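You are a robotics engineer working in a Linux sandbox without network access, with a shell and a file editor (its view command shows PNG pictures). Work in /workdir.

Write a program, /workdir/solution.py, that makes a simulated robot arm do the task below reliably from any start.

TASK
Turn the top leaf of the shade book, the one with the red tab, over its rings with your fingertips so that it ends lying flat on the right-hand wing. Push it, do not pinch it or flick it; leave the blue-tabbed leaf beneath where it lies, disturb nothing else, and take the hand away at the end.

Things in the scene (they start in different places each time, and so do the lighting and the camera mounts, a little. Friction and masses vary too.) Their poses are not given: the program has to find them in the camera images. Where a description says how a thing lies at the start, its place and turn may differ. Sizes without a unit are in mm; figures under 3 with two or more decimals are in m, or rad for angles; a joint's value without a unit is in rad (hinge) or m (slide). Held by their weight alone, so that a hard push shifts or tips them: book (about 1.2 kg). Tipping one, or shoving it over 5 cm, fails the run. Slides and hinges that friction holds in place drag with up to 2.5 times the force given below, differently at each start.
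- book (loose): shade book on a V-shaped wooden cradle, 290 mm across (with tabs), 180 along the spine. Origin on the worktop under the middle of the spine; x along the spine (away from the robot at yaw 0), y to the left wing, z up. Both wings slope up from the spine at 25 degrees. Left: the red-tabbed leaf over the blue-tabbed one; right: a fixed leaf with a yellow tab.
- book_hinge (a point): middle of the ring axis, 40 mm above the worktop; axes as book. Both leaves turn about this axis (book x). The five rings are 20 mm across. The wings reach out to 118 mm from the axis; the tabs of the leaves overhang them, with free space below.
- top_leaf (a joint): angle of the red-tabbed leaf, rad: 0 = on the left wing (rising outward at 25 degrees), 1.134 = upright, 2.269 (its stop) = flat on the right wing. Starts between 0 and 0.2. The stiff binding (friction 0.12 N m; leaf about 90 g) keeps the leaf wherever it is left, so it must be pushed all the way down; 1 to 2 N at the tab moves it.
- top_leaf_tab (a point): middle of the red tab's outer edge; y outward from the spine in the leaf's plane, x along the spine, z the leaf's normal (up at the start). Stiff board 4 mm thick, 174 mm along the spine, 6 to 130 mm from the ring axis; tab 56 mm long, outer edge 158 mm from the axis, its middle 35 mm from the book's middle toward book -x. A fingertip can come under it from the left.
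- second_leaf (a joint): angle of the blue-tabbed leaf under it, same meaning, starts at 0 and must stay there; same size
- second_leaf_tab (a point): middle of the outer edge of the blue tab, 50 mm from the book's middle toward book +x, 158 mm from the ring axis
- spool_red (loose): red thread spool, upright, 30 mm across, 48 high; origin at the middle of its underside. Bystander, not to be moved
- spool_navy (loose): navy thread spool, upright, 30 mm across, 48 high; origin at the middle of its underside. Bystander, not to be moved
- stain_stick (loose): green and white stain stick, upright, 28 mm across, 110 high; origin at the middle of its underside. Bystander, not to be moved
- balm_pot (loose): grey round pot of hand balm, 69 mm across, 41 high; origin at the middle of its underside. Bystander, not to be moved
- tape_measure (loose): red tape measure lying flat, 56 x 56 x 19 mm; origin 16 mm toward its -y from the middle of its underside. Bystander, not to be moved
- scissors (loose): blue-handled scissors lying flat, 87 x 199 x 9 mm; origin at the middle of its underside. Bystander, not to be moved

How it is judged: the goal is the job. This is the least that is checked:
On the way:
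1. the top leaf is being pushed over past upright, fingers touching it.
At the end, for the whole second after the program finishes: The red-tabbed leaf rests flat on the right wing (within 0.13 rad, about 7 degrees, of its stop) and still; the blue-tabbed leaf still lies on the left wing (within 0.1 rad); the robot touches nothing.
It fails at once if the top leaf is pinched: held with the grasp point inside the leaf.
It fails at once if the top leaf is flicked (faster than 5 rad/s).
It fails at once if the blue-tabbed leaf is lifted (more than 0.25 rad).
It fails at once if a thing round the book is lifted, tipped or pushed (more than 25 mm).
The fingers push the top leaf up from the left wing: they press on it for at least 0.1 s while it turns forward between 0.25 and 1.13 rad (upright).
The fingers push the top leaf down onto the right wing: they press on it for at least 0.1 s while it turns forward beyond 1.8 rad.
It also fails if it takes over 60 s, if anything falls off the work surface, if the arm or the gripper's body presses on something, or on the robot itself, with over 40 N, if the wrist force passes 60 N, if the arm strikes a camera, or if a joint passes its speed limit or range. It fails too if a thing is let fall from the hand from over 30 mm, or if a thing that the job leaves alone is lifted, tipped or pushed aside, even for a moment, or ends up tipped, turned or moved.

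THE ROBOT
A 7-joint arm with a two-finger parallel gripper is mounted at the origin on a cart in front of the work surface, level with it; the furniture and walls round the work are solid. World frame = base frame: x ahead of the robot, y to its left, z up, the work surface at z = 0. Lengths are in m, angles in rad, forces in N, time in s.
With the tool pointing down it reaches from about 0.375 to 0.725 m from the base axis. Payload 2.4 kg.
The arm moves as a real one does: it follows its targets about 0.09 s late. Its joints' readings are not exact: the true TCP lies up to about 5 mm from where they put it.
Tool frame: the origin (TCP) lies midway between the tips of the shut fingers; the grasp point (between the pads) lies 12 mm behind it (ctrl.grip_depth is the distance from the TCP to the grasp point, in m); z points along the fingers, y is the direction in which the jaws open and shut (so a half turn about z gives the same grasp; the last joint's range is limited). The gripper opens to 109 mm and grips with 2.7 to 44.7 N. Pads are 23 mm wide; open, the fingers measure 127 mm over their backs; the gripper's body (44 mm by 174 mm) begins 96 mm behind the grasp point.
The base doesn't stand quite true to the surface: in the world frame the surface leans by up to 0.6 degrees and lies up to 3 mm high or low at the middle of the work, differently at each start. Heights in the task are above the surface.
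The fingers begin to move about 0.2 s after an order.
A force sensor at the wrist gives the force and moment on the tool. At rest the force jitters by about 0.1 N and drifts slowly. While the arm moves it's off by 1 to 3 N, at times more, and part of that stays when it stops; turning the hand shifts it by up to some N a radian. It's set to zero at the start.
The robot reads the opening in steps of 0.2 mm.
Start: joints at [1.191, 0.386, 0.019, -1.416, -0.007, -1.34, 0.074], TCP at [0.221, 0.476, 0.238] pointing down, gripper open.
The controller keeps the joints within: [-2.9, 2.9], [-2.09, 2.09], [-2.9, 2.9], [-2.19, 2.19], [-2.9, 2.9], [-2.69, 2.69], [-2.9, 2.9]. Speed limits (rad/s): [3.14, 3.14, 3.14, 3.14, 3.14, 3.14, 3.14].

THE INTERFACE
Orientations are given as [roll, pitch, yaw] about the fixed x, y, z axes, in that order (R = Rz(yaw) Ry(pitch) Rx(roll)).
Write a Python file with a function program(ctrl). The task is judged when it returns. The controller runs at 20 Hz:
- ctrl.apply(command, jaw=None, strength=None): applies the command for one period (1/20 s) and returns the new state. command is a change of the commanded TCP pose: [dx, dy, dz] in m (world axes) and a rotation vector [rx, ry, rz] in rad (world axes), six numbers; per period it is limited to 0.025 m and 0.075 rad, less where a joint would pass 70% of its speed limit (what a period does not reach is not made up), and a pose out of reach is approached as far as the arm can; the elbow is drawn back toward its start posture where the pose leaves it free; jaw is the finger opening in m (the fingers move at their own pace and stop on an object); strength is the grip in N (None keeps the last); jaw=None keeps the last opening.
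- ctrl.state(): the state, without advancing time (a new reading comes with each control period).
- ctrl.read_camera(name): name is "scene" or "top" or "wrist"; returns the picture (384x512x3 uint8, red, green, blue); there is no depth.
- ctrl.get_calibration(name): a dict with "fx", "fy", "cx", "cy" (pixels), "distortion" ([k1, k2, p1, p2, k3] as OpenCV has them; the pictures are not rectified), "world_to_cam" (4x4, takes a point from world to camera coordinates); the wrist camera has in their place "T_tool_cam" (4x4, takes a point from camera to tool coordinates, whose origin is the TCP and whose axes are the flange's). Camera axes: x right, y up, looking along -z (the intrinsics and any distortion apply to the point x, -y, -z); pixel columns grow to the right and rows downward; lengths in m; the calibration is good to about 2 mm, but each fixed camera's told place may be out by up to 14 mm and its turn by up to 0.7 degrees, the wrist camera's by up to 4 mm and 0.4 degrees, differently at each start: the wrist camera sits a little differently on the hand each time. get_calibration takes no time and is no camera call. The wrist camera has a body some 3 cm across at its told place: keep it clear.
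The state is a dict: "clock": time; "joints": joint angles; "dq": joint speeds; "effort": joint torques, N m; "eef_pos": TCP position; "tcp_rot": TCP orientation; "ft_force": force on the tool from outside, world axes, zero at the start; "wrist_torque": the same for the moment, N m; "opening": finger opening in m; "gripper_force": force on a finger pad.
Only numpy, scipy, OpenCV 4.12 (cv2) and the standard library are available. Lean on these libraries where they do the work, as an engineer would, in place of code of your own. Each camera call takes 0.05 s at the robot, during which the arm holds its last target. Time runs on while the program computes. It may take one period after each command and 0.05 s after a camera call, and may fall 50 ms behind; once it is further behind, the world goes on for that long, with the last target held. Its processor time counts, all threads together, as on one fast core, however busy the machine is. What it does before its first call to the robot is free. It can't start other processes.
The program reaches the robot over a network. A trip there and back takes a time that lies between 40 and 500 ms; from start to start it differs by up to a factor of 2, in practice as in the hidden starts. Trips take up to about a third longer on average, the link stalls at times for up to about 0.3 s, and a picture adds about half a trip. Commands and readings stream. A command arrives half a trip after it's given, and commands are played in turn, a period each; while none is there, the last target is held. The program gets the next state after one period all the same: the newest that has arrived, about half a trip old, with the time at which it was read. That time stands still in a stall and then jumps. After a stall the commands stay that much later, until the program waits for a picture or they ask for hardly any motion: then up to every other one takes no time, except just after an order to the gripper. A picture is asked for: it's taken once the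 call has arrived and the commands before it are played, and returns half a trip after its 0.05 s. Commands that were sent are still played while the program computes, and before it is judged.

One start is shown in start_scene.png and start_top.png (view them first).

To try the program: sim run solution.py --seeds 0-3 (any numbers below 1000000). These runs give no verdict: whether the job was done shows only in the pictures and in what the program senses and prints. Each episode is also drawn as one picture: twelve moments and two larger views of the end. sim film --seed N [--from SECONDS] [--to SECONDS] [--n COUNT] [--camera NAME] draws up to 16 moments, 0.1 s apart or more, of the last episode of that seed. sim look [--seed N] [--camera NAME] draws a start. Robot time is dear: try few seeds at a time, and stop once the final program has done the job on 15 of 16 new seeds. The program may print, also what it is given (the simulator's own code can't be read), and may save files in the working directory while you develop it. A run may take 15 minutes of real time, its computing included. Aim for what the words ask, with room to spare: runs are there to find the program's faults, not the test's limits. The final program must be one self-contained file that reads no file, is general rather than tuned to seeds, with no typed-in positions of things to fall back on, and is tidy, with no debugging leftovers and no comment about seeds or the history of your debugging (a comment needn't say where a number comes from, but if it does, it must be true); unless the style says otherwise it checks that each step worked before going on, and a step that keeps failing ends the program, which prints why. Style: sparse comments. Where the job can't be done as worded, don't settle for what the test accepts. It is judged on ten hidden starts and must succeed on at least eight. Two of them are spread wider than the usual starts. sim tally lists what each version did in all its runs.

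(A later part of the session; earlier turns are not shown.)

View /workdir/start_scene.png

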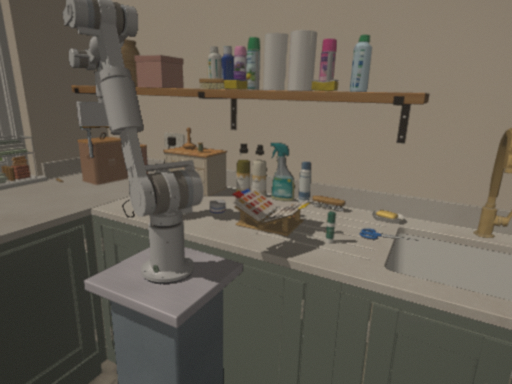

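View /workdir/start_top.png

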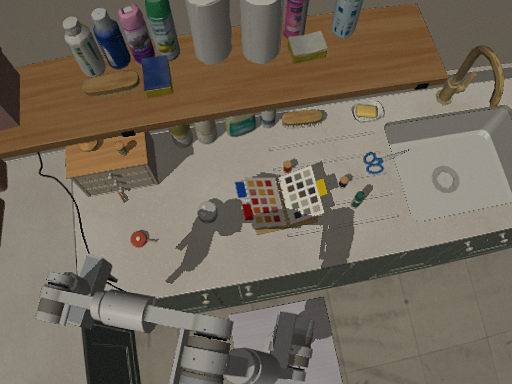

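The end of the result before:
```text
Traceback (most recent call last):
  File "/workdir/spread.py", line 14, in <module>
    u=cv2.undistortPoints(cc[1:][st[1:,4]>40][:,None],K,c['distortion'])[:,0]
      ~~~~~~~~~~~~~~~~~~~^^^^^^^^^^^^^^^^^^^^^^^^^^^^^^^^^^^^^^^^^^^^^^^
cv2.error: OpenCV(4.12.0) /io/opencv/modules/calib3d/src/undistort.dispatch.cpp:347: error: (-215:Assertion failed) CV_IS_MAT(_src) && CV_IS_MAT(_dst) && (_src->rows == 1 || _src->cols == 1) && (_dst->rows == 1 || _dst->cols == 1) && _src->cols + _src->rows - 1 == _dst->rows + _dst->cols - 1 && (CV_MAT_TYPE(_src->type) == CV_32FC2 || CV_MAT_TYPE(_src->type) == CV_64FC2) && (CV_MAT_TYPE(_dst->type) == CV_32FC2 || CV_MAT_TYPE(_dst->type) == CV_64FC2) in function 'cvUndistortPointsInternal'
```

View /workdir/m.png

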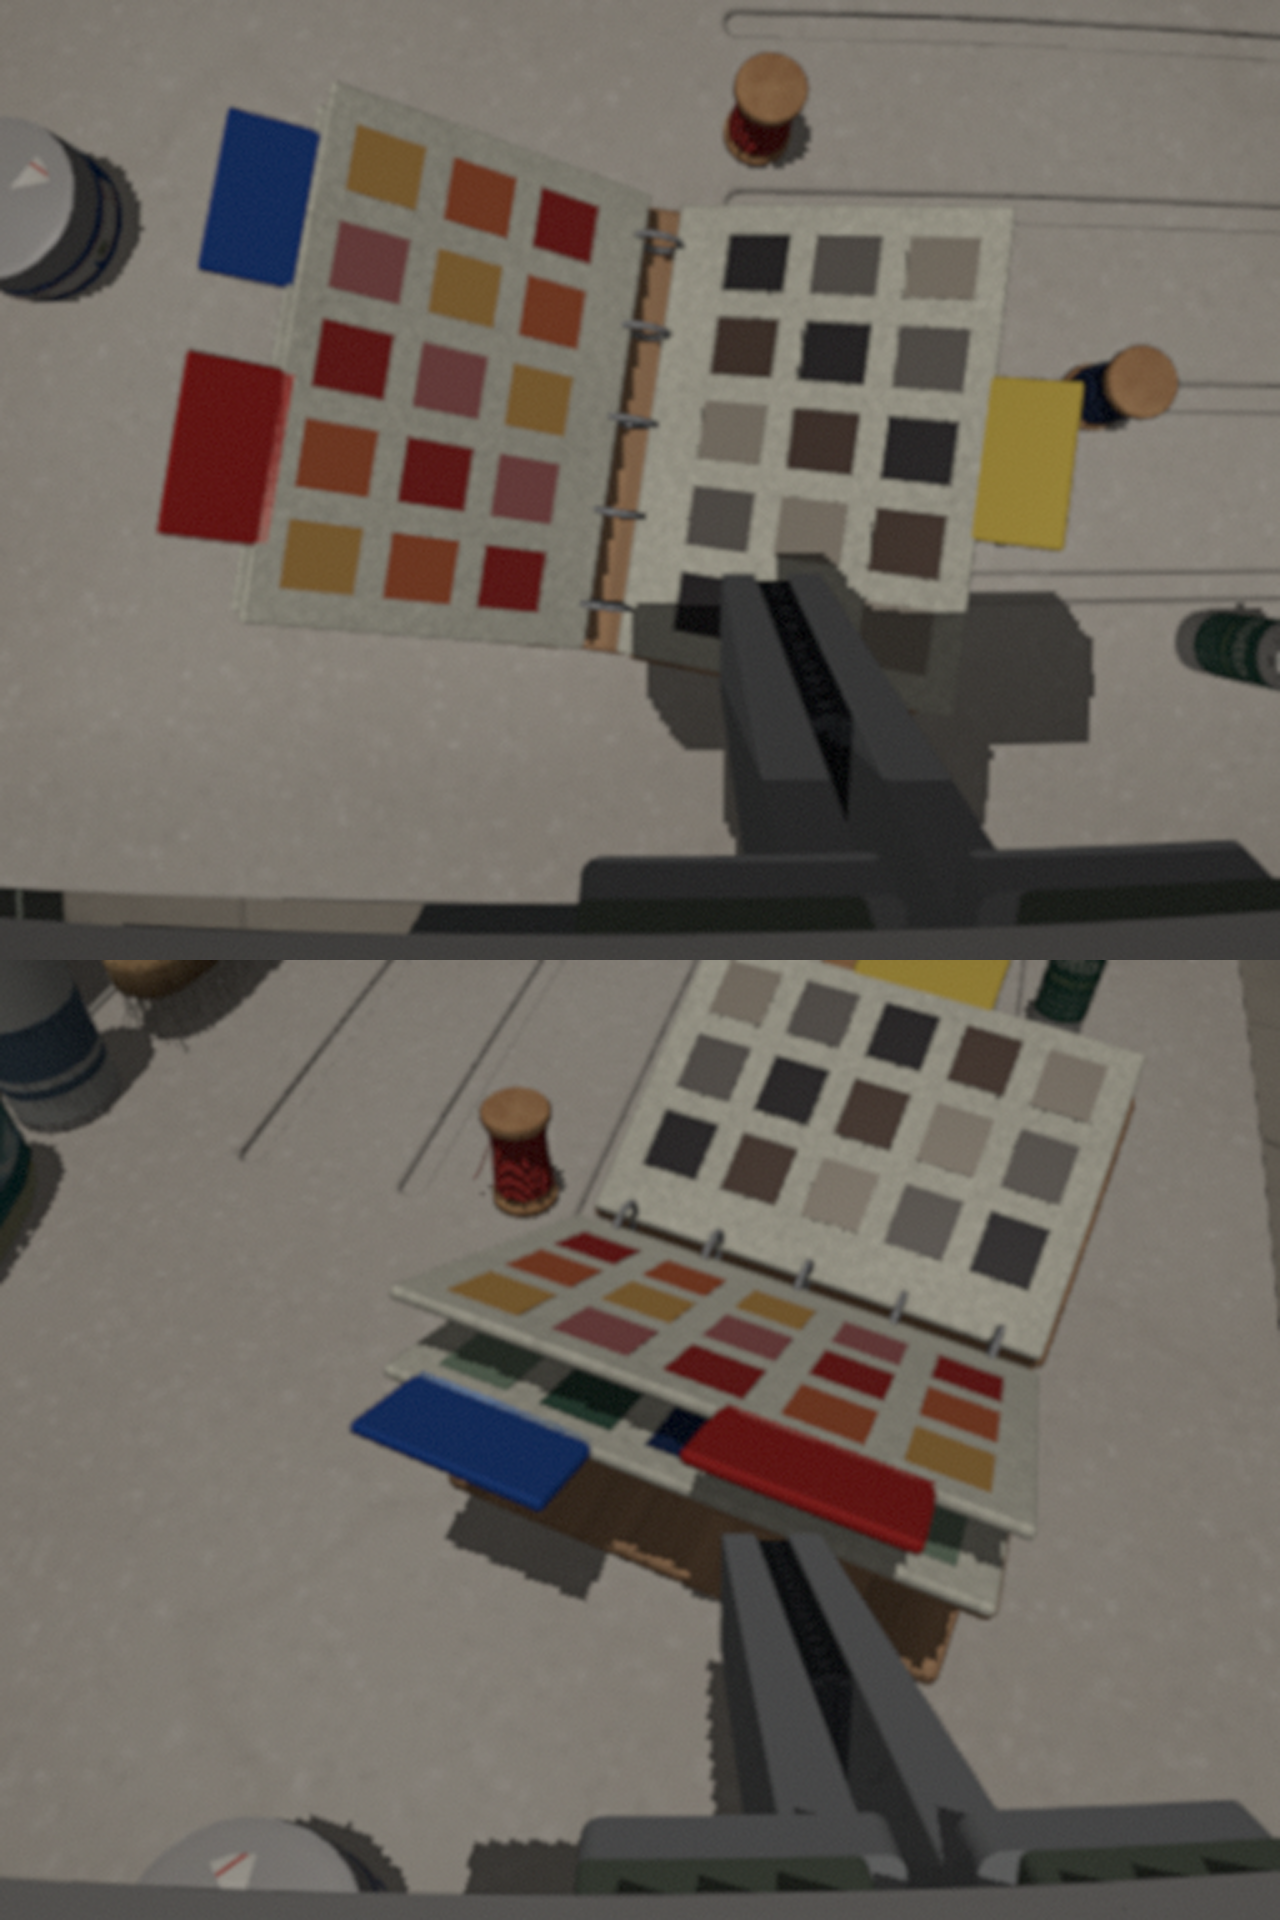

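```bash
cd /workdir; python3 - <<'E'
s=open('spread.py').read()
s=s.replace("        u=cv2.und","        if not (st[1:,4]>40).any(): print('missing',f,len(C)); break\n        u=cv2.und").replace("    r,b,y=min","    if len(C)<3: continue\n    r,b,y=min")
open('spread.py','w').write(s)
E
python3 spread.py
```

View /workdir/m.png

```text
missing /workdir/pics/look_9.png 0
missing /workdir/pics/look_11.png 0
missing /workdir/pics/look_22.png 1
missing /workdir/pics/look_24.png 0
missing /workdir/pics/look_25.png 0
missing /workdir/pics/look_30.png 0
missing /workdir/pics/look_31.png 0
missing /workdir/pics/look_34.png 0
missing /workdir/pics/look_42.png 1
missing /workdir/pics/look_44.png 1
missing /workdir/pics/look_45.png 0
missing /workdir/pics/look_47.png 0
missing /workdir/pics/look_48.png 1
[[ 0.523 -0.052  0.063  0.492  0.057]
 [ 0.516 -0.117  0.154  0.467  0.002]
 [ 0.498 -0.041 -0.094  0.487  0.084]
 [ 0.538  0.07   0.037  0.507  0.193]
 [ 0.526 -0.085  0.028  0.501  0.028]
 [ 0.536  0.085  0.115  0.494  0.203]
 [ 0.495 -0.087 -0.022  0.472  0.036]
 [ 0.507  0.013 -0.025  0.486  0.134]
 [ 0.425  0.051  0.034  0.395  0.168]
 [ 0.478 -0.028  0.08   0.436  0.092]
 [ 0.456 -0.079 -0.138  0.448  0.048]
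 [ 0.5   -0.124  0.099  0.457 -0.004]
 [ 0.535  0.128  0.177  0.482  0.244]
 [ 0.505  0.132 -0.078  0.484  0.263]
 [ 0.561  0.046 -0.093  0.55   0.169]
 [ 0.45  -0.076  0.084  0.414  0.034]
 [ 0.449 -0.035 -0.081  0.434  0.085]
 [ 0.553 -0.038  0.122  0.515  0.074]
 [ 0.547  0.097  0.194  0.5    0.202]
 [ 1.062  0.373 -0.85   0.438  0.086]
 [ 0.439 -0.064  0.003  0.409  0.06 ]
 [ 0.511 -0.144  0.167  0.464 -0.036]
 [ 0.542 -0.032  0.003  0.516  0.088]
 [ 0.485 -0.072 -0.088  0.472  0.049]
 [ 0.469  0.013  0.165  0.419  0.13 ]
 [ 0.458 -0.029  0.122  0.416  0.084]
 [ 0.507  0.041  0.077  0.476  0.151]] [ 0.42496537 -0.14436554 -0.84964386  0.39473479 -0.03620398] [1.06185811 0.37337295 0.19404371 0.55017321 0.26324708]
```

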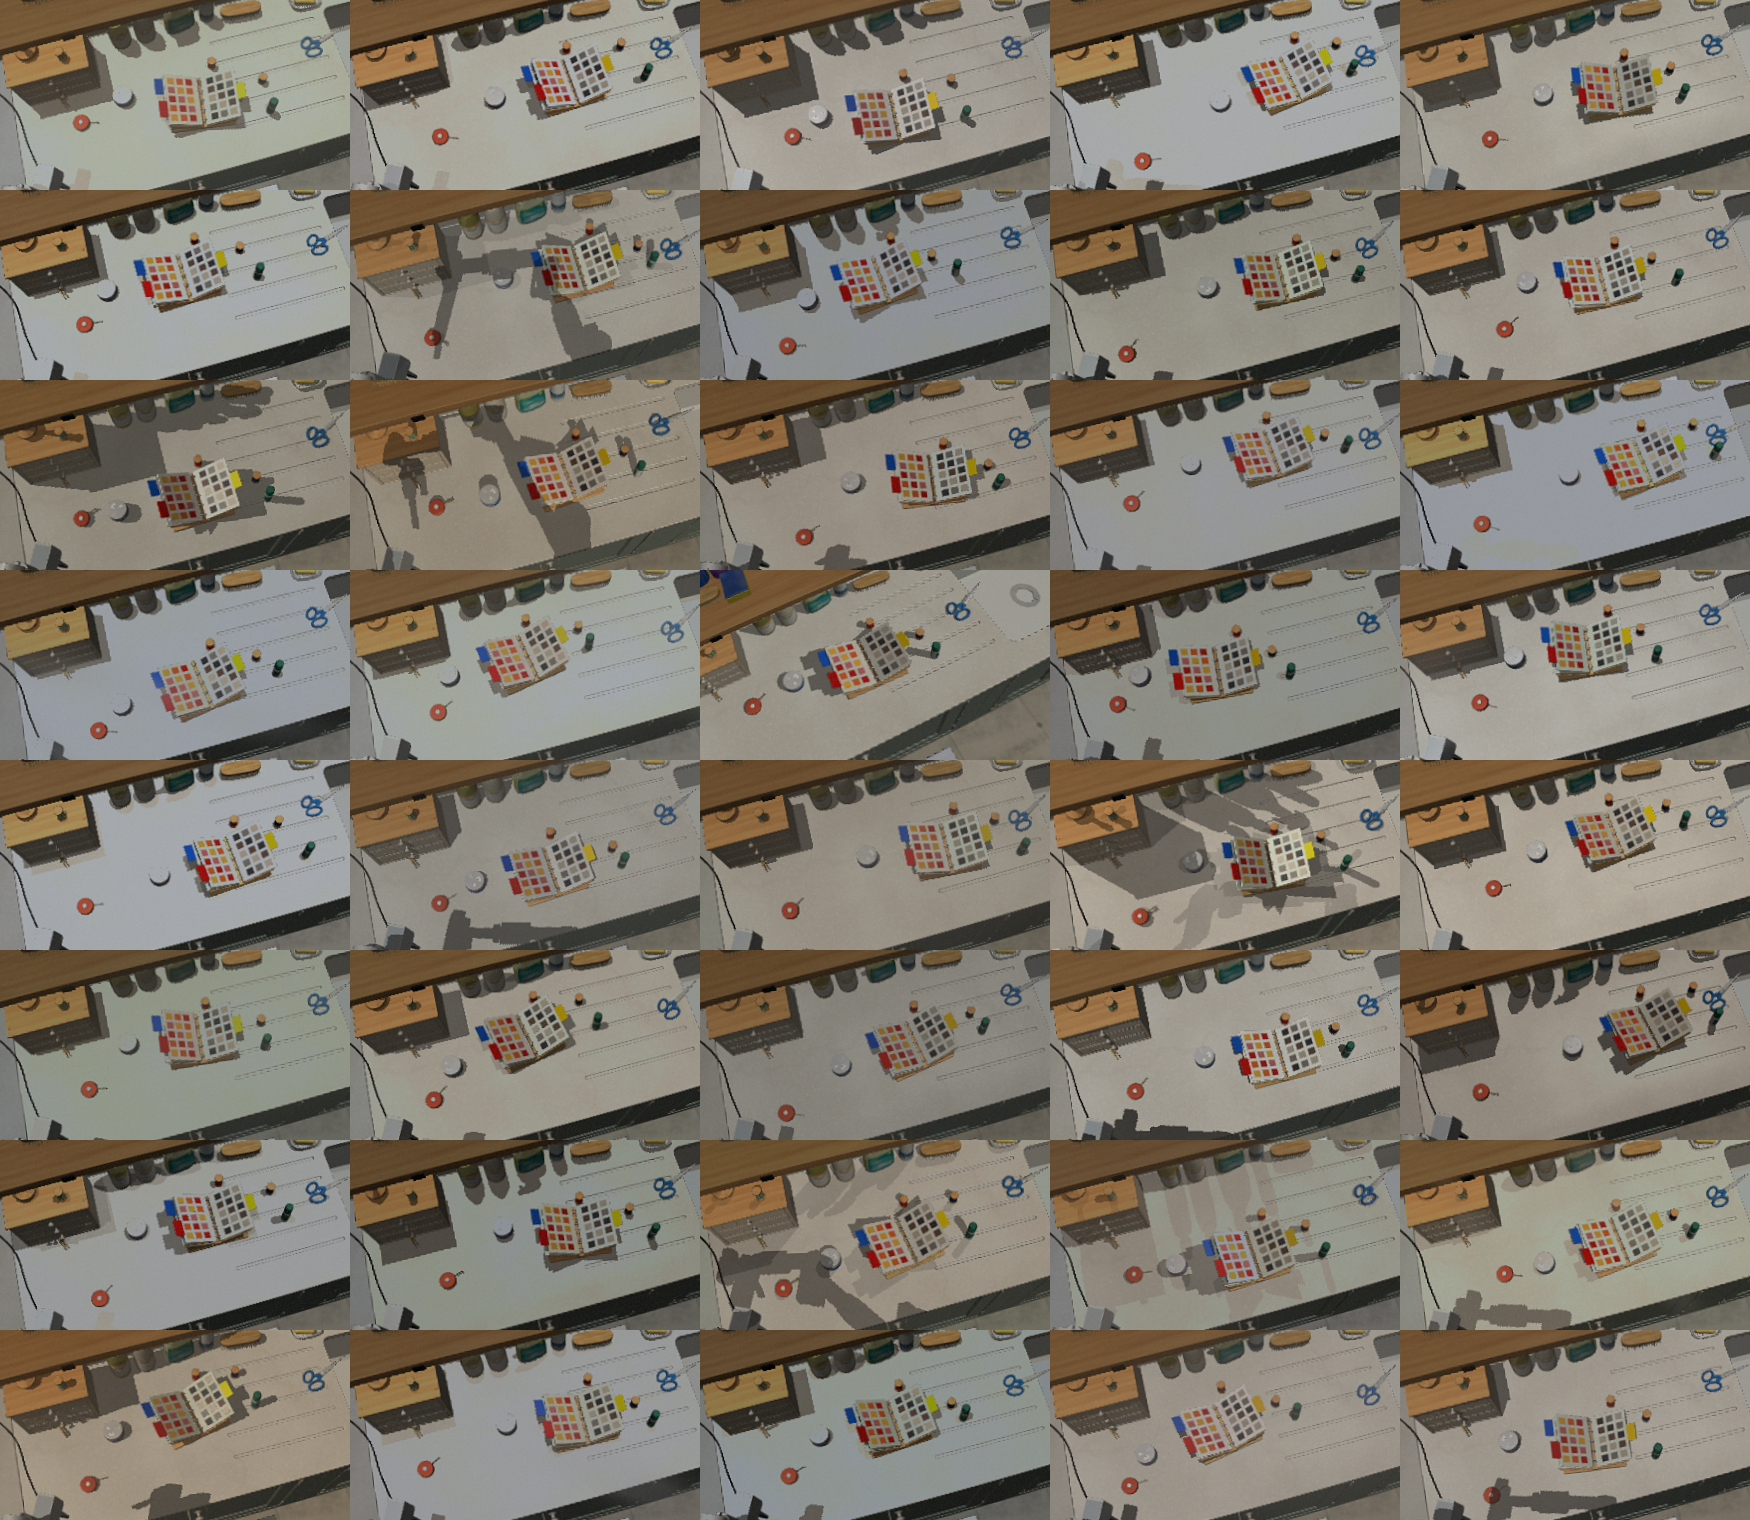

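```bash
cd /workdir; cat > solution.py <<'E'
"""Turn the red-tabbed leaf of the shade book over with the shut fingertips."""
from collections import namedtuple

import cv2
import numpy as np
from scipy.optimize import least_squares
from scipy.spatial.transform import Rotation

PERIOD = 0.05
TRIES = 3

# A tab: place along the spine, offset of its mid-plane from the ring axis, leaf angle at rest.
Tab = namedtuple("Tab", "colour x offset angle")
SLOPE = np.radians(25)
STOP = np.pi - 2 * SLOPE
HINGE_HEIGHT = 0.040
BOARD = 0.004
TAB_LENGTH, TAB_ROOT, TAB_EDGE = 0.056, 0.130, 0.158
RED = Tab("red", -0.035, 0.0, 0.1)
BLUE = Tab("blue", 0.050, -0.005, 0.0)
YELLOW = Tab("yellow", 0.0, 0.005, STOP)
TABS = (RED, BLUE, YELLOW)

SHOULDER_HEIGHT = 0.226
HAND_LENGTH = 0.339
WRIST_MIN_REACH = 0.45  # keeps the elbow off its limit
WRIST_MAX_X = 0.45  # keeps the arm off the shelf
TIP_HALF_SIZE = np.array([0.010, 0.009, 0.0])

HOOK_TILT, PRESS_TILT = np.radians(42), np.radians(65)
HOOK_RADIUS, PRESS_RADIUS = 0.143, 0.105
BELOW_TAB, RAISED = -0.12, 1.1
PRESS_RANGE, PRESS_SPEED, PRESS_FORCE = 0.009, 0.003, 3.5
BUMP_FORCE = 15.0
ANGLE_TOLERANCE = 0.06


class StepFailed(Exception):
    pass


class Book(namedtuple("Book", "x y z yaw leaf")):
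    """Pose of the book's origin and angle of the top leaf."""

    @property
    def axes(self):
        c, s = np.cos(self.yaw), np.sin(self.yaw)
        return np.array([[c, -s, 0], [s, c, 0], [0, 0, 1]])

    def point(self, local):
        return np.asarray(local) @ self.axes.T + self[:3]

    def leaf_axes(self, angle):
        """Columns: along the spine, outward in the leaf, normal to the leaf."""
        c, s = np.cos(SLOPE + angle), np.sin(SLOPE + angle)
        return self.axes @ np.array([[1, 0, 0], [0, c, -s], [0, s, c]])

    def leaf_point(self, angle, local):
        return np.asarray(local) @ self.leaf_axes(angle).T + self.point([0, 0, HINGE_HEIGHT])

    def tab_corners(self, tab, angle=None):
        if angle is None:
            angle = self.leaf if tab is RED else tab.angle
        return self.leaf_point(angle, [[tab.x + i * TAB_LENGTH / 2, r, tab.offset + k * BOARD / 2]
                                       for k in (-1, 1) for r in (TAB_ROOT, TAB_EDGE) for i in (-1, 1)])


# Vision

def colour_maps(image):
    """How red, blue and yellow each pixel is, whatever the light's strength and tint."""
    rgb = image.astype(np.float32)
    pixels = rgb[::4, ::4].reshape(-1, 3)
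    grey = np.ptp(pixels, axis=1) < 0.35 * pixels.max(axis=1)
    white = np.median(pixels[grey & (pixels.max(axis=1) > 50)], axis=0)
    r, g, b = np.moveaxis(rgb / white, 2, 0)
    level = np.maximum(np.maximum(r, g), b) + 0.1
    raw = {"red": r - g - abs(g - b), "blue": b - np.maximum(r, g), "yellow": np.minimum(r, g) - b - abs(r - g)}
    return {colour: np.maximum(value / level, 0) for colour, value in raw.items()}


class View:
    def __init__(self, image, calibration, world_to_cam):
        c = calibration
        self.maps = colour_maps(image)
        self.shape = image.shape[:2]
        self.matrix = np.array([[c["fx"], 0, c["cx"]], [0, c["fy"], c["cy"]], [0, 0, 1]])
        self.distortion = np.asarray(c["distortion"], float)
        self.to_cam = np.diag([1, -1, -1]) @ np.asarray(world_to_cam)[:3]

    def in_camera(self, points):
        return np.reshape(points, (-1, 3)) @ self.to_cam[:, :3].T + self.to_cam[:, 3]

    def project(self, points):
        cam = self.in_camera(points)
        # Points far outside the picture must not be folded back in by the distortion.
        flat = np.clip(cam[:, :2] / np.maximum(cam[:, 2:], 1e-3), -1, 1)
        pixels, _ = cv2.projectPoints(np.c_[flat, np.ones(len(flat))], np.zeros(3), np.zeros(3),
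                                      self.matrix, self.distortion)
        return pixels.reshape(np.shape(points)[:-1] + (2,))

    def sample(self, colour, pixels):
        return cv2.remap(self.maps[colour], pixels.astype(np.float32), None, cv2.INTER_LINEAR)

    def outline(self, colour, corners, slack):
        """Outline of the largest patch of a colour within slack metres of the expected corners."""
        hull = cv2.convexHull(self.project(corners).astype(np.int32))
        margin = slack * self.matrix[0, 0] / self.in_camera(corners)[:, 2].mean()
        region = cv2.fillConvexPoly(np.zeros(self.shape, np.uint8), hull, 1)
        cv2.polylines(region, [hull], True, 1, int(2 * margin) + 1)
        strength = self.maps[colour] * region
        peak = cv2.blur(strength, (7, 7)).max()
        mask = cv2.morphologyEx((strength > 0.42 * peak).astype(np.uint8), cv2.MORPH_OPEN, np.ones((3, 3)))
        contours, _ = cv2.findContours(mask, cv2.RETR_EXTERNAL, cv2.CHAIN_APPROX_NONE)
        if peak < 0.1 or not contours:
            raise StepFailed(f"the wrist camera does not see the {colour} tab")
        return max(contours, key=cv2.contourArea)[:, 0].astype(float)


def find_book(view):
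    """Rough pose: where all three tab colours lie as they should, within the arm's reach."""
    cell = 0.004
    xs, ys = np.arange(0.15, 0.9, cell), np.arange(-0.55, 0.55, cell)
    gx, gy = np.meshgrid(xs, ys)
    centres = [Book(0, 0, 0, 0, RED.angle).tab_corners(tab).mean(axis=0) for tab in TABS]
    pixels = view.project(np.dstack([gx, gy, np.full_like(gx, np.mean(centres, axis=0)[2])]))
    maps = [cv2.blur(view.sample(tab.colour, pixels), (11, 7)) for tab in TABS]
    best, book = 0.0, None
    for yaw in np.arange(-0.9, 0.9, 0.03):
        score = 1.0
        for strength, (dx, dy, _) in zip(maps, Book(0, 0, 0, yaw, 0).point(centres) / cell):
            score = score * cv2.warpAffine(strength, np.array([[1, 0, -dx], [0, 1, -dy]]), gx.shape[::-1])
        _, top, _, (i, j) = cv2.minMaxLoc(score)
        if top > best:
            best, book = top, Book(xs[i], ys[j], 0.0, yaw, RED.angle)
    if best ** (1 / 3) < 0.1:
        raise StepFailed("the top camera does not see the book's three tabs")
    return book


def edge_directions(pixels):
    """Outward picture directions round the three free sides of a projected tab."""
    root_a, root_b, edge_a, edge_b = (pixels[:4] + pixels[4:]) / 2
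    rim = np.array([root_a, edge_a, edge_b, root_b])
    normals = np.diff(rim, axis=0)[:, ::-1] * [1, -1]
    normals *= np.sign(np.sum(normals * (rim[1:] - rim.mean(axis=0)), axis=1))[:, None]
    normals /= np.linalg.norm(normals, axis=1)[:, None]
    directions = np.vstack([normals, normals[:-1] + normals[1:]])
    return directions / np.linalg.norm(directions, axis=1)[:, None]


def fit_book(views, book, slack):
    """Refine the pose so that the modelled tabs' outlines match those in the pictures."""
    sightings = []
    for view in views:
        for tab in TABS:
            corners = book.tab_corners(tab)
            directions = edge_directions(view.project(corners))
            extent = (view.outline(tab.colour, corners, slack) @ directions.T).max(axis=0)
            sightings.append((view, tab, directions, extent))

    def residuals(params):
        trial = Book(*params)
        return np.concatenate([(view.project(trial.tab_corners(tab)) @ directions.T).max(axis=0) - extent
                               for view, tab, directions, extent in sightings] + [[trial.z / 0.002]])

    fit = least_squares(residuals, book, loss="soft_l1", f_scale=1.5, x_scale=[1, 1, 1, 7, 7], max_nfev=30)
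    if np.percentile(abs(fit.fun), 75) > 6:
        raise StepFailed("the tabs in the wrist pictures do not match the book")
    return Book(*fit.x)


def leaf_angle(view, book, tab):
    """The angle at which the tab's outline is best filled with its colour."""
    angles = np.arange(-0.15, STOP + 0.15, 0.005)
    grid = [[tab.x + i * TAB_LENGTH, r, tab.offset]
            for i in np.linspace(-0.48, 0.48, 11) for r in np.linspace(TAB_ROOT, TAB_EDGE, 9)]
    pixels = view.project(np.array([book.leaf_point(angle, grid) for angle in angles]))
    filled = view.sample(tab.colour, pixels).mean(axis=1)
    if filled.max() < 0.1:
        raise StepFailed(f"the wrist camera does not see the {tab.colour} tab")
    return angles[np.argmax(filled)]


# Hand poses

def hand_rotation(book, aim, tilt, distance=0.0, lean=0.0):
    """Fingers pointing at aim from the book's left, leaning along the spine as the wrist needs."""
    spine, left, up = book.axes.T
    across = np.cos(tilt) * left + np.sin(tilt) * up
    length = HAND_LENGTH + distance
    x, y, z = aim + length * (lean * spine + np.sqrt(1 - lean ** 2) * across)
    nearest = np.sqrt(max(WRIST_MIN_REACH ** 2 - y ** 2 - (z - SHOULDER_HEIGHT) ** 2, 0))
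    lean = np.clip(lean + (np.clip(x, nearest, WRIST_MAX_X) - x) / length, -0.5, 0.4)
    fingers = -(lean * spine + np.sqrt(1 - lean ** 2) * across)
    jaws = np.cross(up * np.cos(tilt) - left * np.sin(tilt), fingers)
    return Rotation.from_matrix(np.c_[jaws, np.cross(fingers, jaws), fingers])


def backed_off(pose, distance):
    position, rotation = pose
    return position - rotation.apply([0, 0, distance]), rotation


def overhead_pose(book):
    aim = book.point([-0.015, -0.02, 0.08])
    return backed_off((aim, hand_rotation(book, aim, np.pi / 2, 0.17, -0.15)), 0.17)


def side_pose(book):
    aim = book.point([-0.03, 0.05, 0.135])
    return backed_off((aim, hand_rotation(book, aim, HOOK_TILT, 0.11)), 0.11)


def push_pose(book, angle):
    """Fingertips against the leaf's underside: on the tab at first, further in once it is up."""
    radius = np.interp(angle, [0.5, 1.5], [HOOK_RADIUS, PRESS_RADIUS])
    tilt = np.interp(angle, [0.6, 2.0], [HOOK_TILT, PRESS_TILT])
    rotation = hand_rotation(book, book.leaf_point(angle, [RED.x, radius, 0]), tilt)
    _, radial, normal = TIP_HALF_SIZE @ abs(rotation.as_matrix().T @ book.leaf_axes(angle))
    return book.leaf_point(angle, [RED.x, radius + radial, -BOARD / 2 - normal]), rotation


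# Motion

class Arm:
    def __init__(self, ctrl):
        self.ctrl = ctrl
        self.pose = self.measured_pose()

    def measured_pose(self):
        state = self.ctrl.state()
        return np.array(state["eef_pos"]), Rotation.from_euler("xyz", state["tcp_rot"])

    def force(self):
        return np.array(self.ctrl.state()["ft_force"])

    def step(self, pose):
        change = np.r_[pose[0] - self.pose[0], (pose[1] * self.pose[1].inv()).as_rotvec()]
        self.pose = pose
        return self.ctrl.apply(change, jaw=0.0)

    def follow(self, path, duration, guarded=True):
        """Run path(0..1) with a smooth start and stop."""
        start_force = self.force()
        for t in np.linspace(0, 1, int(duration / PERIOD) + 2)[1:]:
            self.step(path(t * t * (3 - 2 * t)))
            if guarded and np.linalg.norm(self.force() - start_force) > BUMP_FORCE:
                raise StepFailed("the hand bumped into something")

    def move(self, pose, speed=0.2, guarded=True):
        position, rotation = self.pose
        shift, turn = pose[0] - position, (pose[1] * rotation.inv()).as_rotvec()
        duration = max(np.linalg.norm(shift) / speed, np.linalg.norm(turn) / 0.55, 0.4)
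        self.follow(lambda s: (position + s * shift, Rotation.from_rotvec(s * turn) * rotation), duration, guarded)

    def look(self):
        """Come to rest, take a wrist picture and take the measured pose as the commanded one."""
        for _ in range(8):
            self.step(self.pose)
        image = self.ctrl.read_camera("wrist")
        self.step(self.pose)
        self.pose = self.measured_pose()
        tool = np.eye(4)
        tool[:3, 3], tool[:3, :3] = self.pose[0], self.pose[1].as_matrix()
        calibration = self.ctrl.get_calibration("wrist")
        return View(image, calibration, np.linalg.inv(tool @ calibration["T_tool_cam"]))

    def press(self, direction, travel):
        """Creep along direction until the force rises; tell whether it did."""
        position, rotation = self.pose
        forces, clock, gone = [], None, 0.0
        while gone < travel:
            state = self.step((position + gone * direction, rotation))
            if state["clock"] == clock:
                continue
            clock = state["clock"]
            gone += PRESS_SPEED * PERIOD
            forces.append(-np.dot(state["ft_force"], direction))
            if len(forces) > 6 and np.mean(forces[-2:]) > np.median(forces) + PRESS_FORCE:
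                return True
        return False


# The job

def retry(step, *args):
    for attempt in range(TRIES):
        try:
            return step(*args)
        except StepFailed as failure:
            if attempt == TRIES - 1:
                raise
            print(f"Trying again: {failure}.")


def spot_book(ctrl):
    calibration = ctrl.get_calibration("top")
    return find_book(View(ctrl.read_camera("top"), calibration, calibration["world_to_cam"]))


def survey_book(arm, book):
    arm.move(overhead_pose(book))
    above = arm.look()
    book = fit_book([above], book, 0.04)
    arm.move(side_pose(book))
    return fit_book([above, arm.look()], book, 0.01)


def sweep(arm, book, start, end):
    arm.follow(lambda s: push_pose(book, start + s * (end - start)), max((end - start) / 0.4, 0.5))


def push_over(arm, book, angle):
    """From the side pose: get behind the leaf, lift it, carry it over and seat it."""
    start = BELOW_TAB if angle < 0.35 else min(angle, STOP) - 0.2
    arm.move(backed_off(push_pose(book, start), 0.05), 0.1)
    arm.move(push_pose(book, start), 0.04)
    if start < RAISED:
        sweep(arm, book, start, RAISED)
        if abs(leaf_angle(arm.look(), book, RED) - RAISED) > 0.25:
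            raise StepFailed("the leaf did not rise with the fingers")
    sweep(arm, book, max(start, RAISED), STOP - PRESS_RANGE / PRESS_RADIUS)
    arm.look()
    if not arm.press(book.leaf_axes(STOP)[:, 2], 2 * PRESS_RANGE):
        print("No stop was felt under the leaf.")


def turn_leaf(arm, book):
    angle = book.leaf
    for _ in range(TRIES):
        try:
            push_over(arm, book, angle)
        except StepFailed as failure:
            print(f"Backing off: {failure}.")
        arm.move(backed_off(arm.pose, 0.07), 0.1, guarded=False)
        arm.move(side_pose(book))
        view = arm.look()
        angle, second = leaf_angle(view, book, RED), leaf_angle(view, book, BLUE)
        print(f"Top leaf at {angle:.2f} rad (stop {STOP:.2f}), second leaf at {second:.2f} rad.")
        if second > 0.1:
            raise StepFailed("the blue-tabbed leaf has been lifted")
        if angle > STOP - ANGLE_TOLERANCE:
            return
    raise StepFailed("the leaf does not lie flat on the right wing")


def program(ctrl):
    arm = Arm(ctrl)
    home = arm.pose
    try:
        book = retry(spot_book, ctrl)
        book = retry(survey_book, arm, book)
        turn_leaf(arm, book)
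        arm.move(home)
        print("Done: the leaf lies on the right wing.")
    except StepFailed as failure:
        print(f"Stopped: {failure}.")
E
cat > off.py <<'E'
import pickle,time,numpy as np,cv2,solution as S
from scipy.spatial.transform import Rotation as Rot
np.set_printoptions(precision=4,suppress=True,linewidth=200)
def mk(p):
    n,c,s,im=p
    if n!='wrist': return S.View(im,c,c['world_to_cam'])
    W=np.eye(4);W[:3,:3]=Rot.from_euler('xyz',s['tcp_rot']).as_matrix();W[:3,3]=s['eef_pos']
    return S.View(im,c,np.linalg.inv(W@c['T_tool_cam']))
def draw(im,v,b,f=2):
    o=cv2.resize(im[...,::-1],None,fx=f,fy=f,interpolation=cv2.INTER_CUBIC)
    for t in S.TABS:
        cv2.polylines(o,[cv2.convexHull(((v.project(b.tab_corners(t))+.5)*f).astype(np.int32))],True,(0,255,0),1)
    return o
if __name__=='__main__':
    L,P=pickle.load(open('d/p1.pkl','rb'))
    t=time.time();b=S.find_book(mk(P[0]));print(np.array(b),time.time()-t)
    V=[mk(P[i]) for i in (2,3)]
    t=time.time();b=S.fit_book(V[:1],b,.04);print(np.array(b),time.time()-t)
    print(np.array(S.fit_book(V[1:],b,.01)))
    t=time.time();b=S.fit_book(V,b,.01);print(np.array(b),time.time()-t)
    print(S.leaf_angle(V[1],b,S.RED),S.leaf_angle(V[1],b,S.BLUE))
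    print(S.push_pose(b,0)[1].as_matrix(),S.overhead_pose(b)[1].as_matrix())
    top=np.hstack([draw(P[i][3],v,b) for i,v in zip((2,3),V)])
    maps=np.hstack([cv2.resize(np.dstack([v.maps[c] for c in('blue','yellow','red')])*255,None,fx=2,fy=2).astype('u1') for v in V])
    cv2.imwrite('m.png',np.vstack([top,maps]))
    c=pickle.load(open('d/p0.pkl','rb'))['top'][0];out=[]
    for f in [l.split()[1] for l in open('looks.txt')]:
        im=cv2.imread(f)[...,::-1].copy();v=S.View(im,c,c['world_to_cam']);b=S.find_book(v)
        u,w=(v.project(b.point([[0,0,.1]]))[0]*2).astype(int)
        sc=[v.sample(t.colour,v.project(b.tab_corners(t).mean(0)[None,None]))[0,0].round(2) for t in S.TABS]
        o=draw(im,v,b)[w-90:w+90,u-125:u+125].copy();cv2.putText(o,' '.join('%.2f'%s for s in sc),(0,12),0,.5,(255,255,255));out.append(o)
    cv2.imwrite('m2.png',np.vstack([np.hstack(out[i:i+8]) for i in range(0,40,8)]))
E
python3 off.py
```

View /workdir/m.png

View /workdir/m2.png

```text
[ 0.446 -0.046  0.    -0.15   0.1  ] 0.0805356502532959
[ 0.4344 -0.0446 -0.0016 -0.1492  0.0833] 0.023636579513549805
[ 0.4376 -0.0474 -0.0017 -0.1474  0.1471]
[ 0.4355 -0.0448  0.0001 -0.1518  0.1551] 0.02984309196472168
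0.15000000000000027 0.010000000000000148
[[ 0.991  -0.1012 -0.0873]
 [-0.1325 -0.6614 -0.7382]
 [ 0.017   0.7431 -0.6689]] [[ 0.9773 -0.1512  0.1483]
 [-0.1495 -0.9885 -0.0227]
 [ 0.15    0.     -0.9887]]
```

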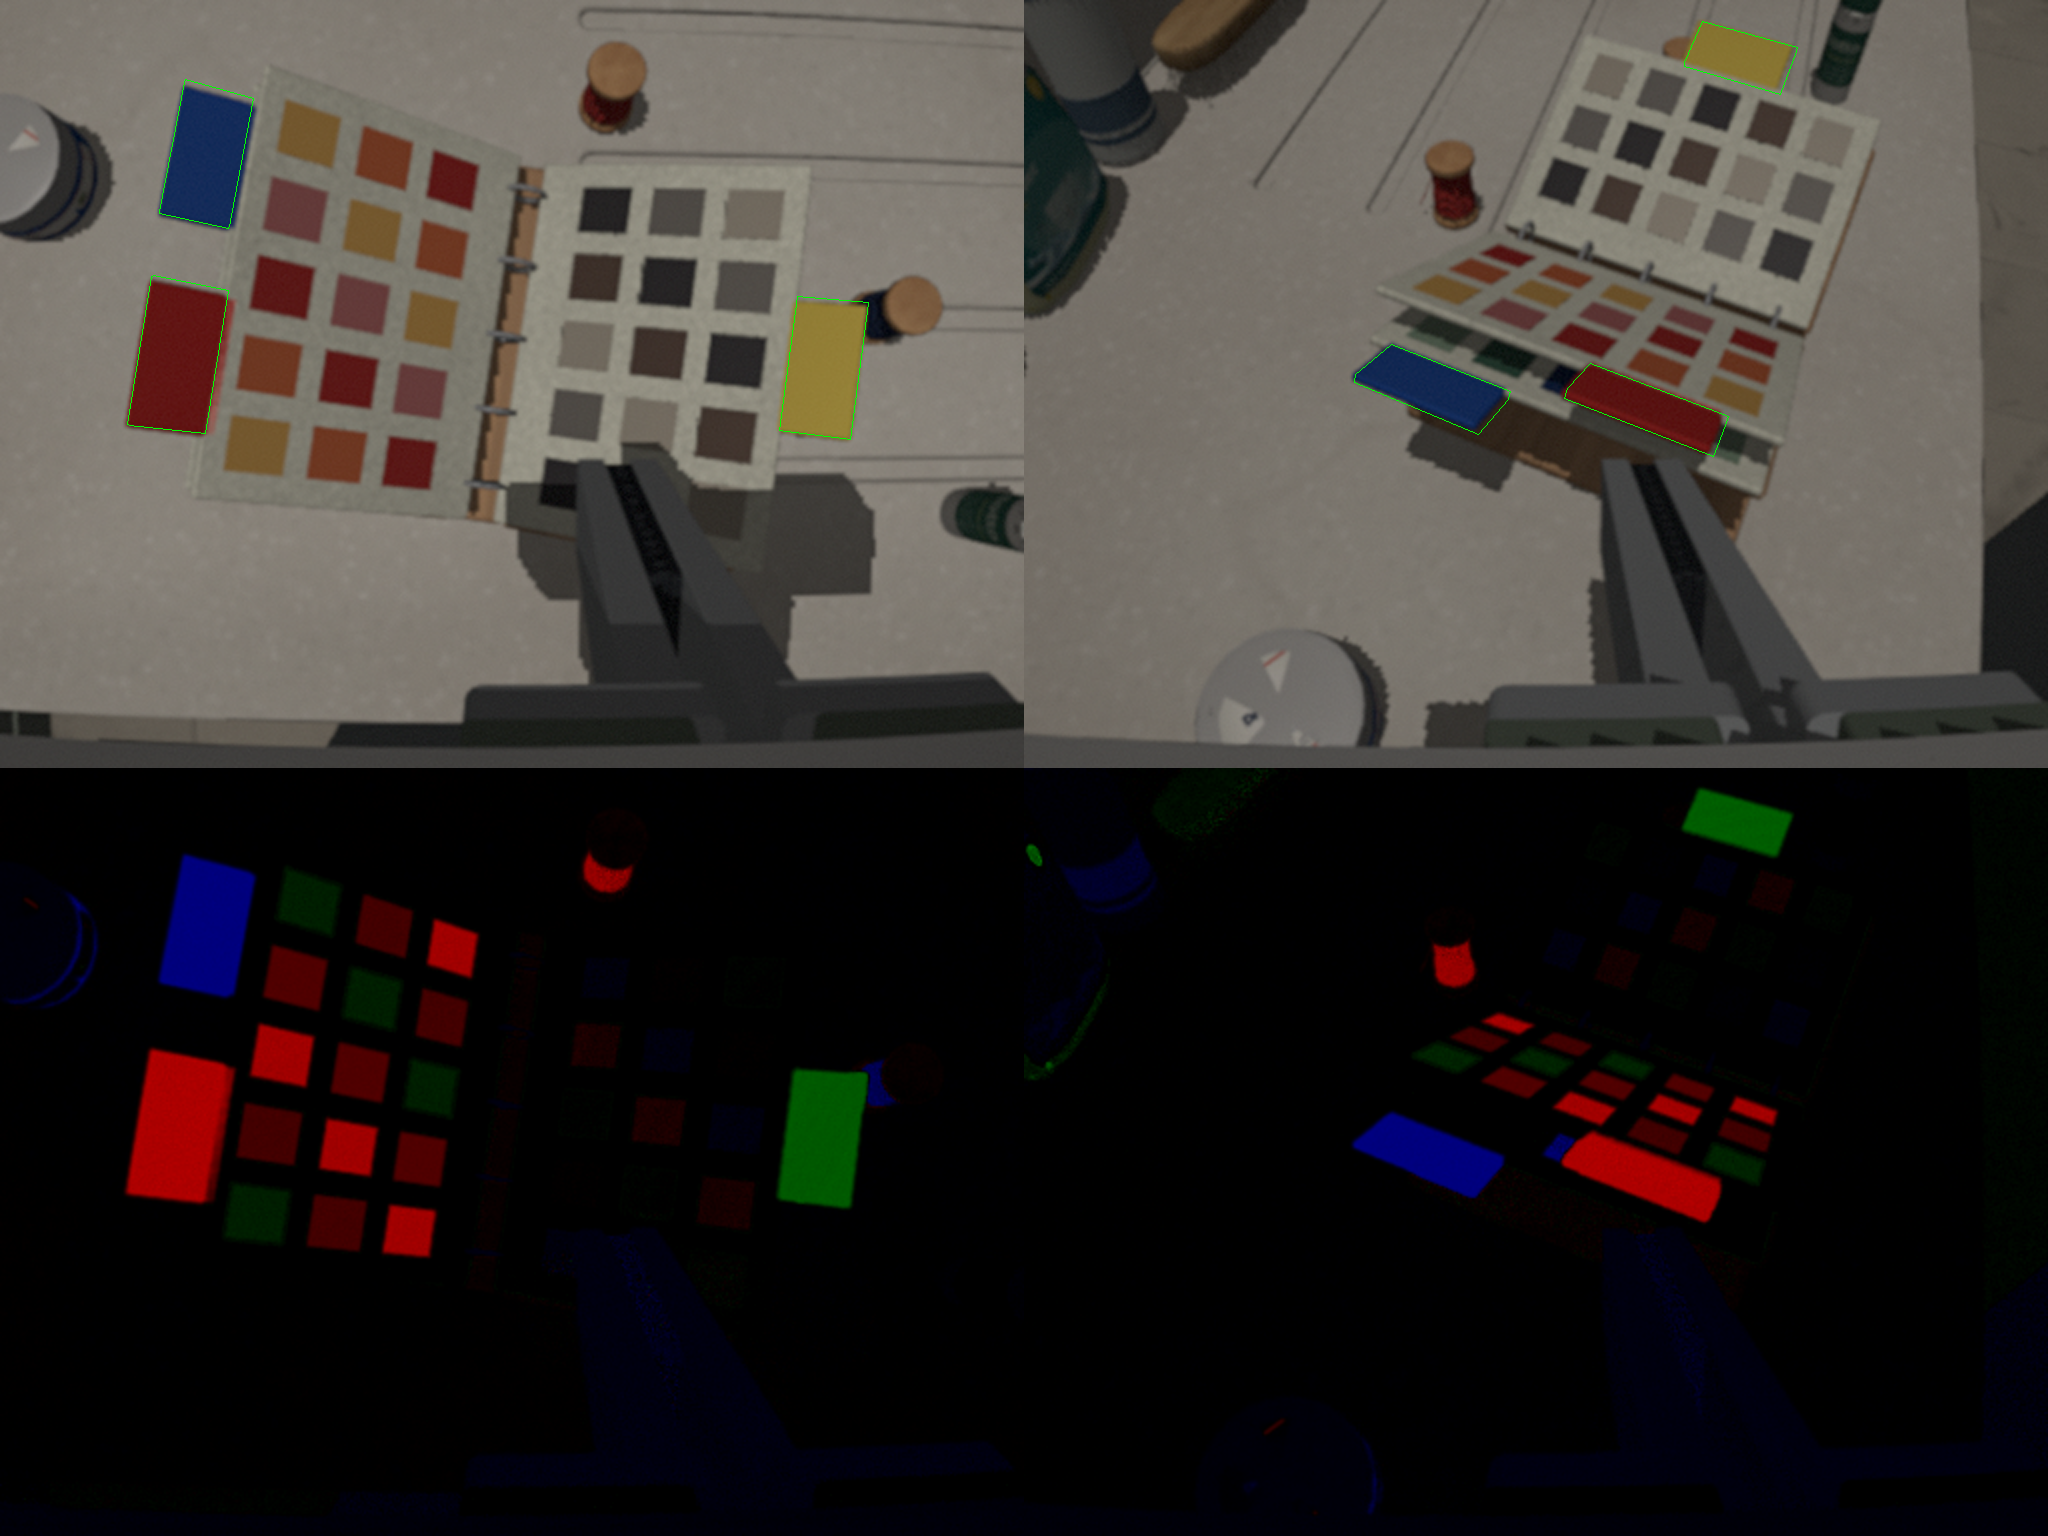

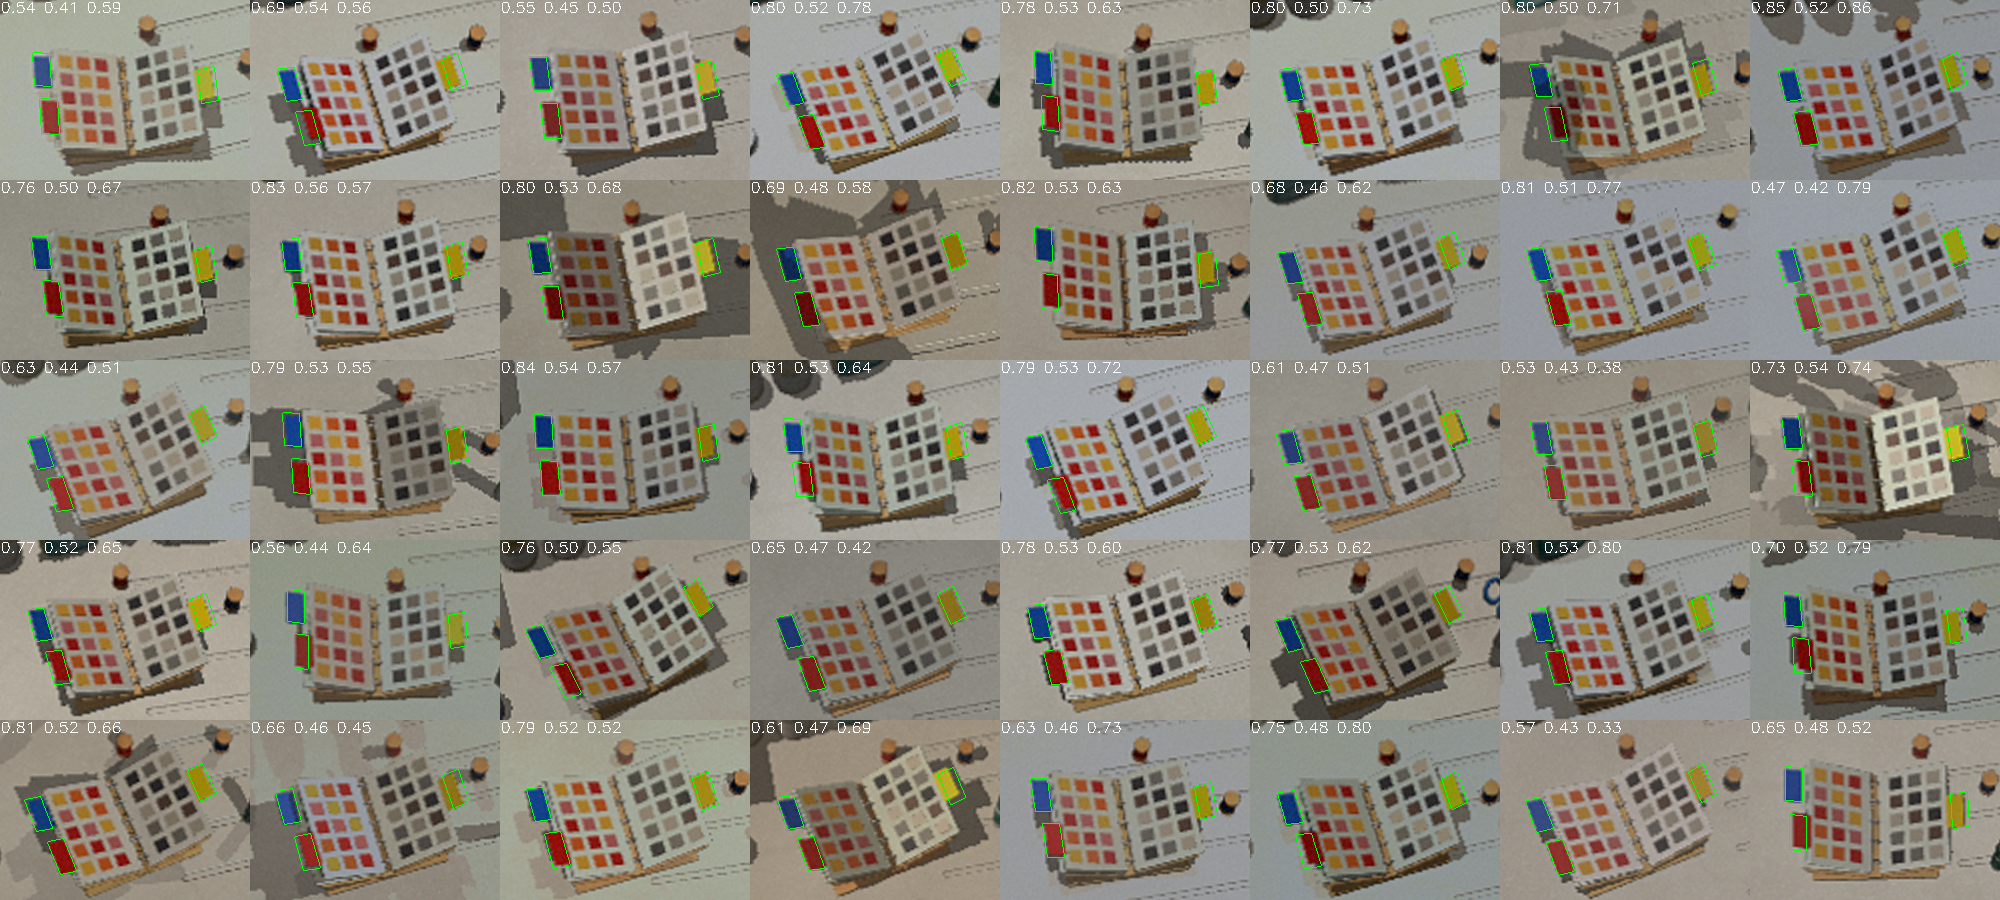

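```bash
cd /workdir; python3 - <<'E'
s=open('solution.py').read()
s=s.replace("jaws = np.cross(up","camera_side = np.cross(up").replace("np.c_[jaws, np.cross(fingers, jaws), fingers]","np.c_[camera_side, np.cross(fingers, camera_side), fingers]")
s=s.replace("    return Rotation.from_matrix(np.c_[camera","    camera_side /= np.linalg.norm(camera_side)\n    return Rotation.from_matrix(np.c_[camera")
open('solution.py','w').write(s)
E
cat > mkdbg.sh <<'E'
cat solution.py - > dbg.py <<'F'

import pickle, os
_prog=program
_fit=fit_book
BOOKS=[]
def fit_book(v,b,s):
    b=_fit(v,b,s);BOOKS.append(tuple(b));print('fit',np.round(b,4));return b
class Rec:
    def __init__(s,c): s.c=c;s.L=[];s.P=[]
    def __getattr__(s,n): return getattr(s.c,n)
    def apply(s,a,**k):
        st=s.c.apply(a,**k);s.L.append((st,a));return st
    def read_camera(s,n):
        im=s.c.read_camera(n);s.P.append((n,s.c.get_calibration(n),s.c.state(),im));return im
def program(ctrl):
    r=Rec(ctrl)
    try: _prog(r)
    finally:
        name='d/r_%.4f.pkl'%(BOOKS[-1][0] if BOOKS else 0)
        pickle.dump((r.L,r.P,BOOKS),open(name,'wb'));print(name,'qmax',np.abs([l[0]['joints'] for l in r.L]).max(0).round(2))
F
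E
sh mkdbg.sh; sim run dbg.py --seeds 0
```

```text
seed 0: ran (27.26 s, 0.23 s of it while the program computed)
  peaks (forces smoothed over 0.04 s; joint_speed as a share of its limit): {'wrist_N': 10.53, 'joint_speed': 0.33}
  printed:
    fit [ 0.4339 -0.0436 -0.0014 -0.1462  0.1291]
    fit [ 0.4344 -0.045   0.0012 -0.154   0.1562]
    Top leaf at 2.26 rad (stop 2.27), second leaf at 0.01 rad.
    Done: the leaf lies on the right wing.
    d/r_0.4344.pkl qmax [1.19 0.8  0.49 2.04 0.5  1.63 1.05]
seed 0 drawn, picture: /workdir/pics/film_3_0.png
1 run
```

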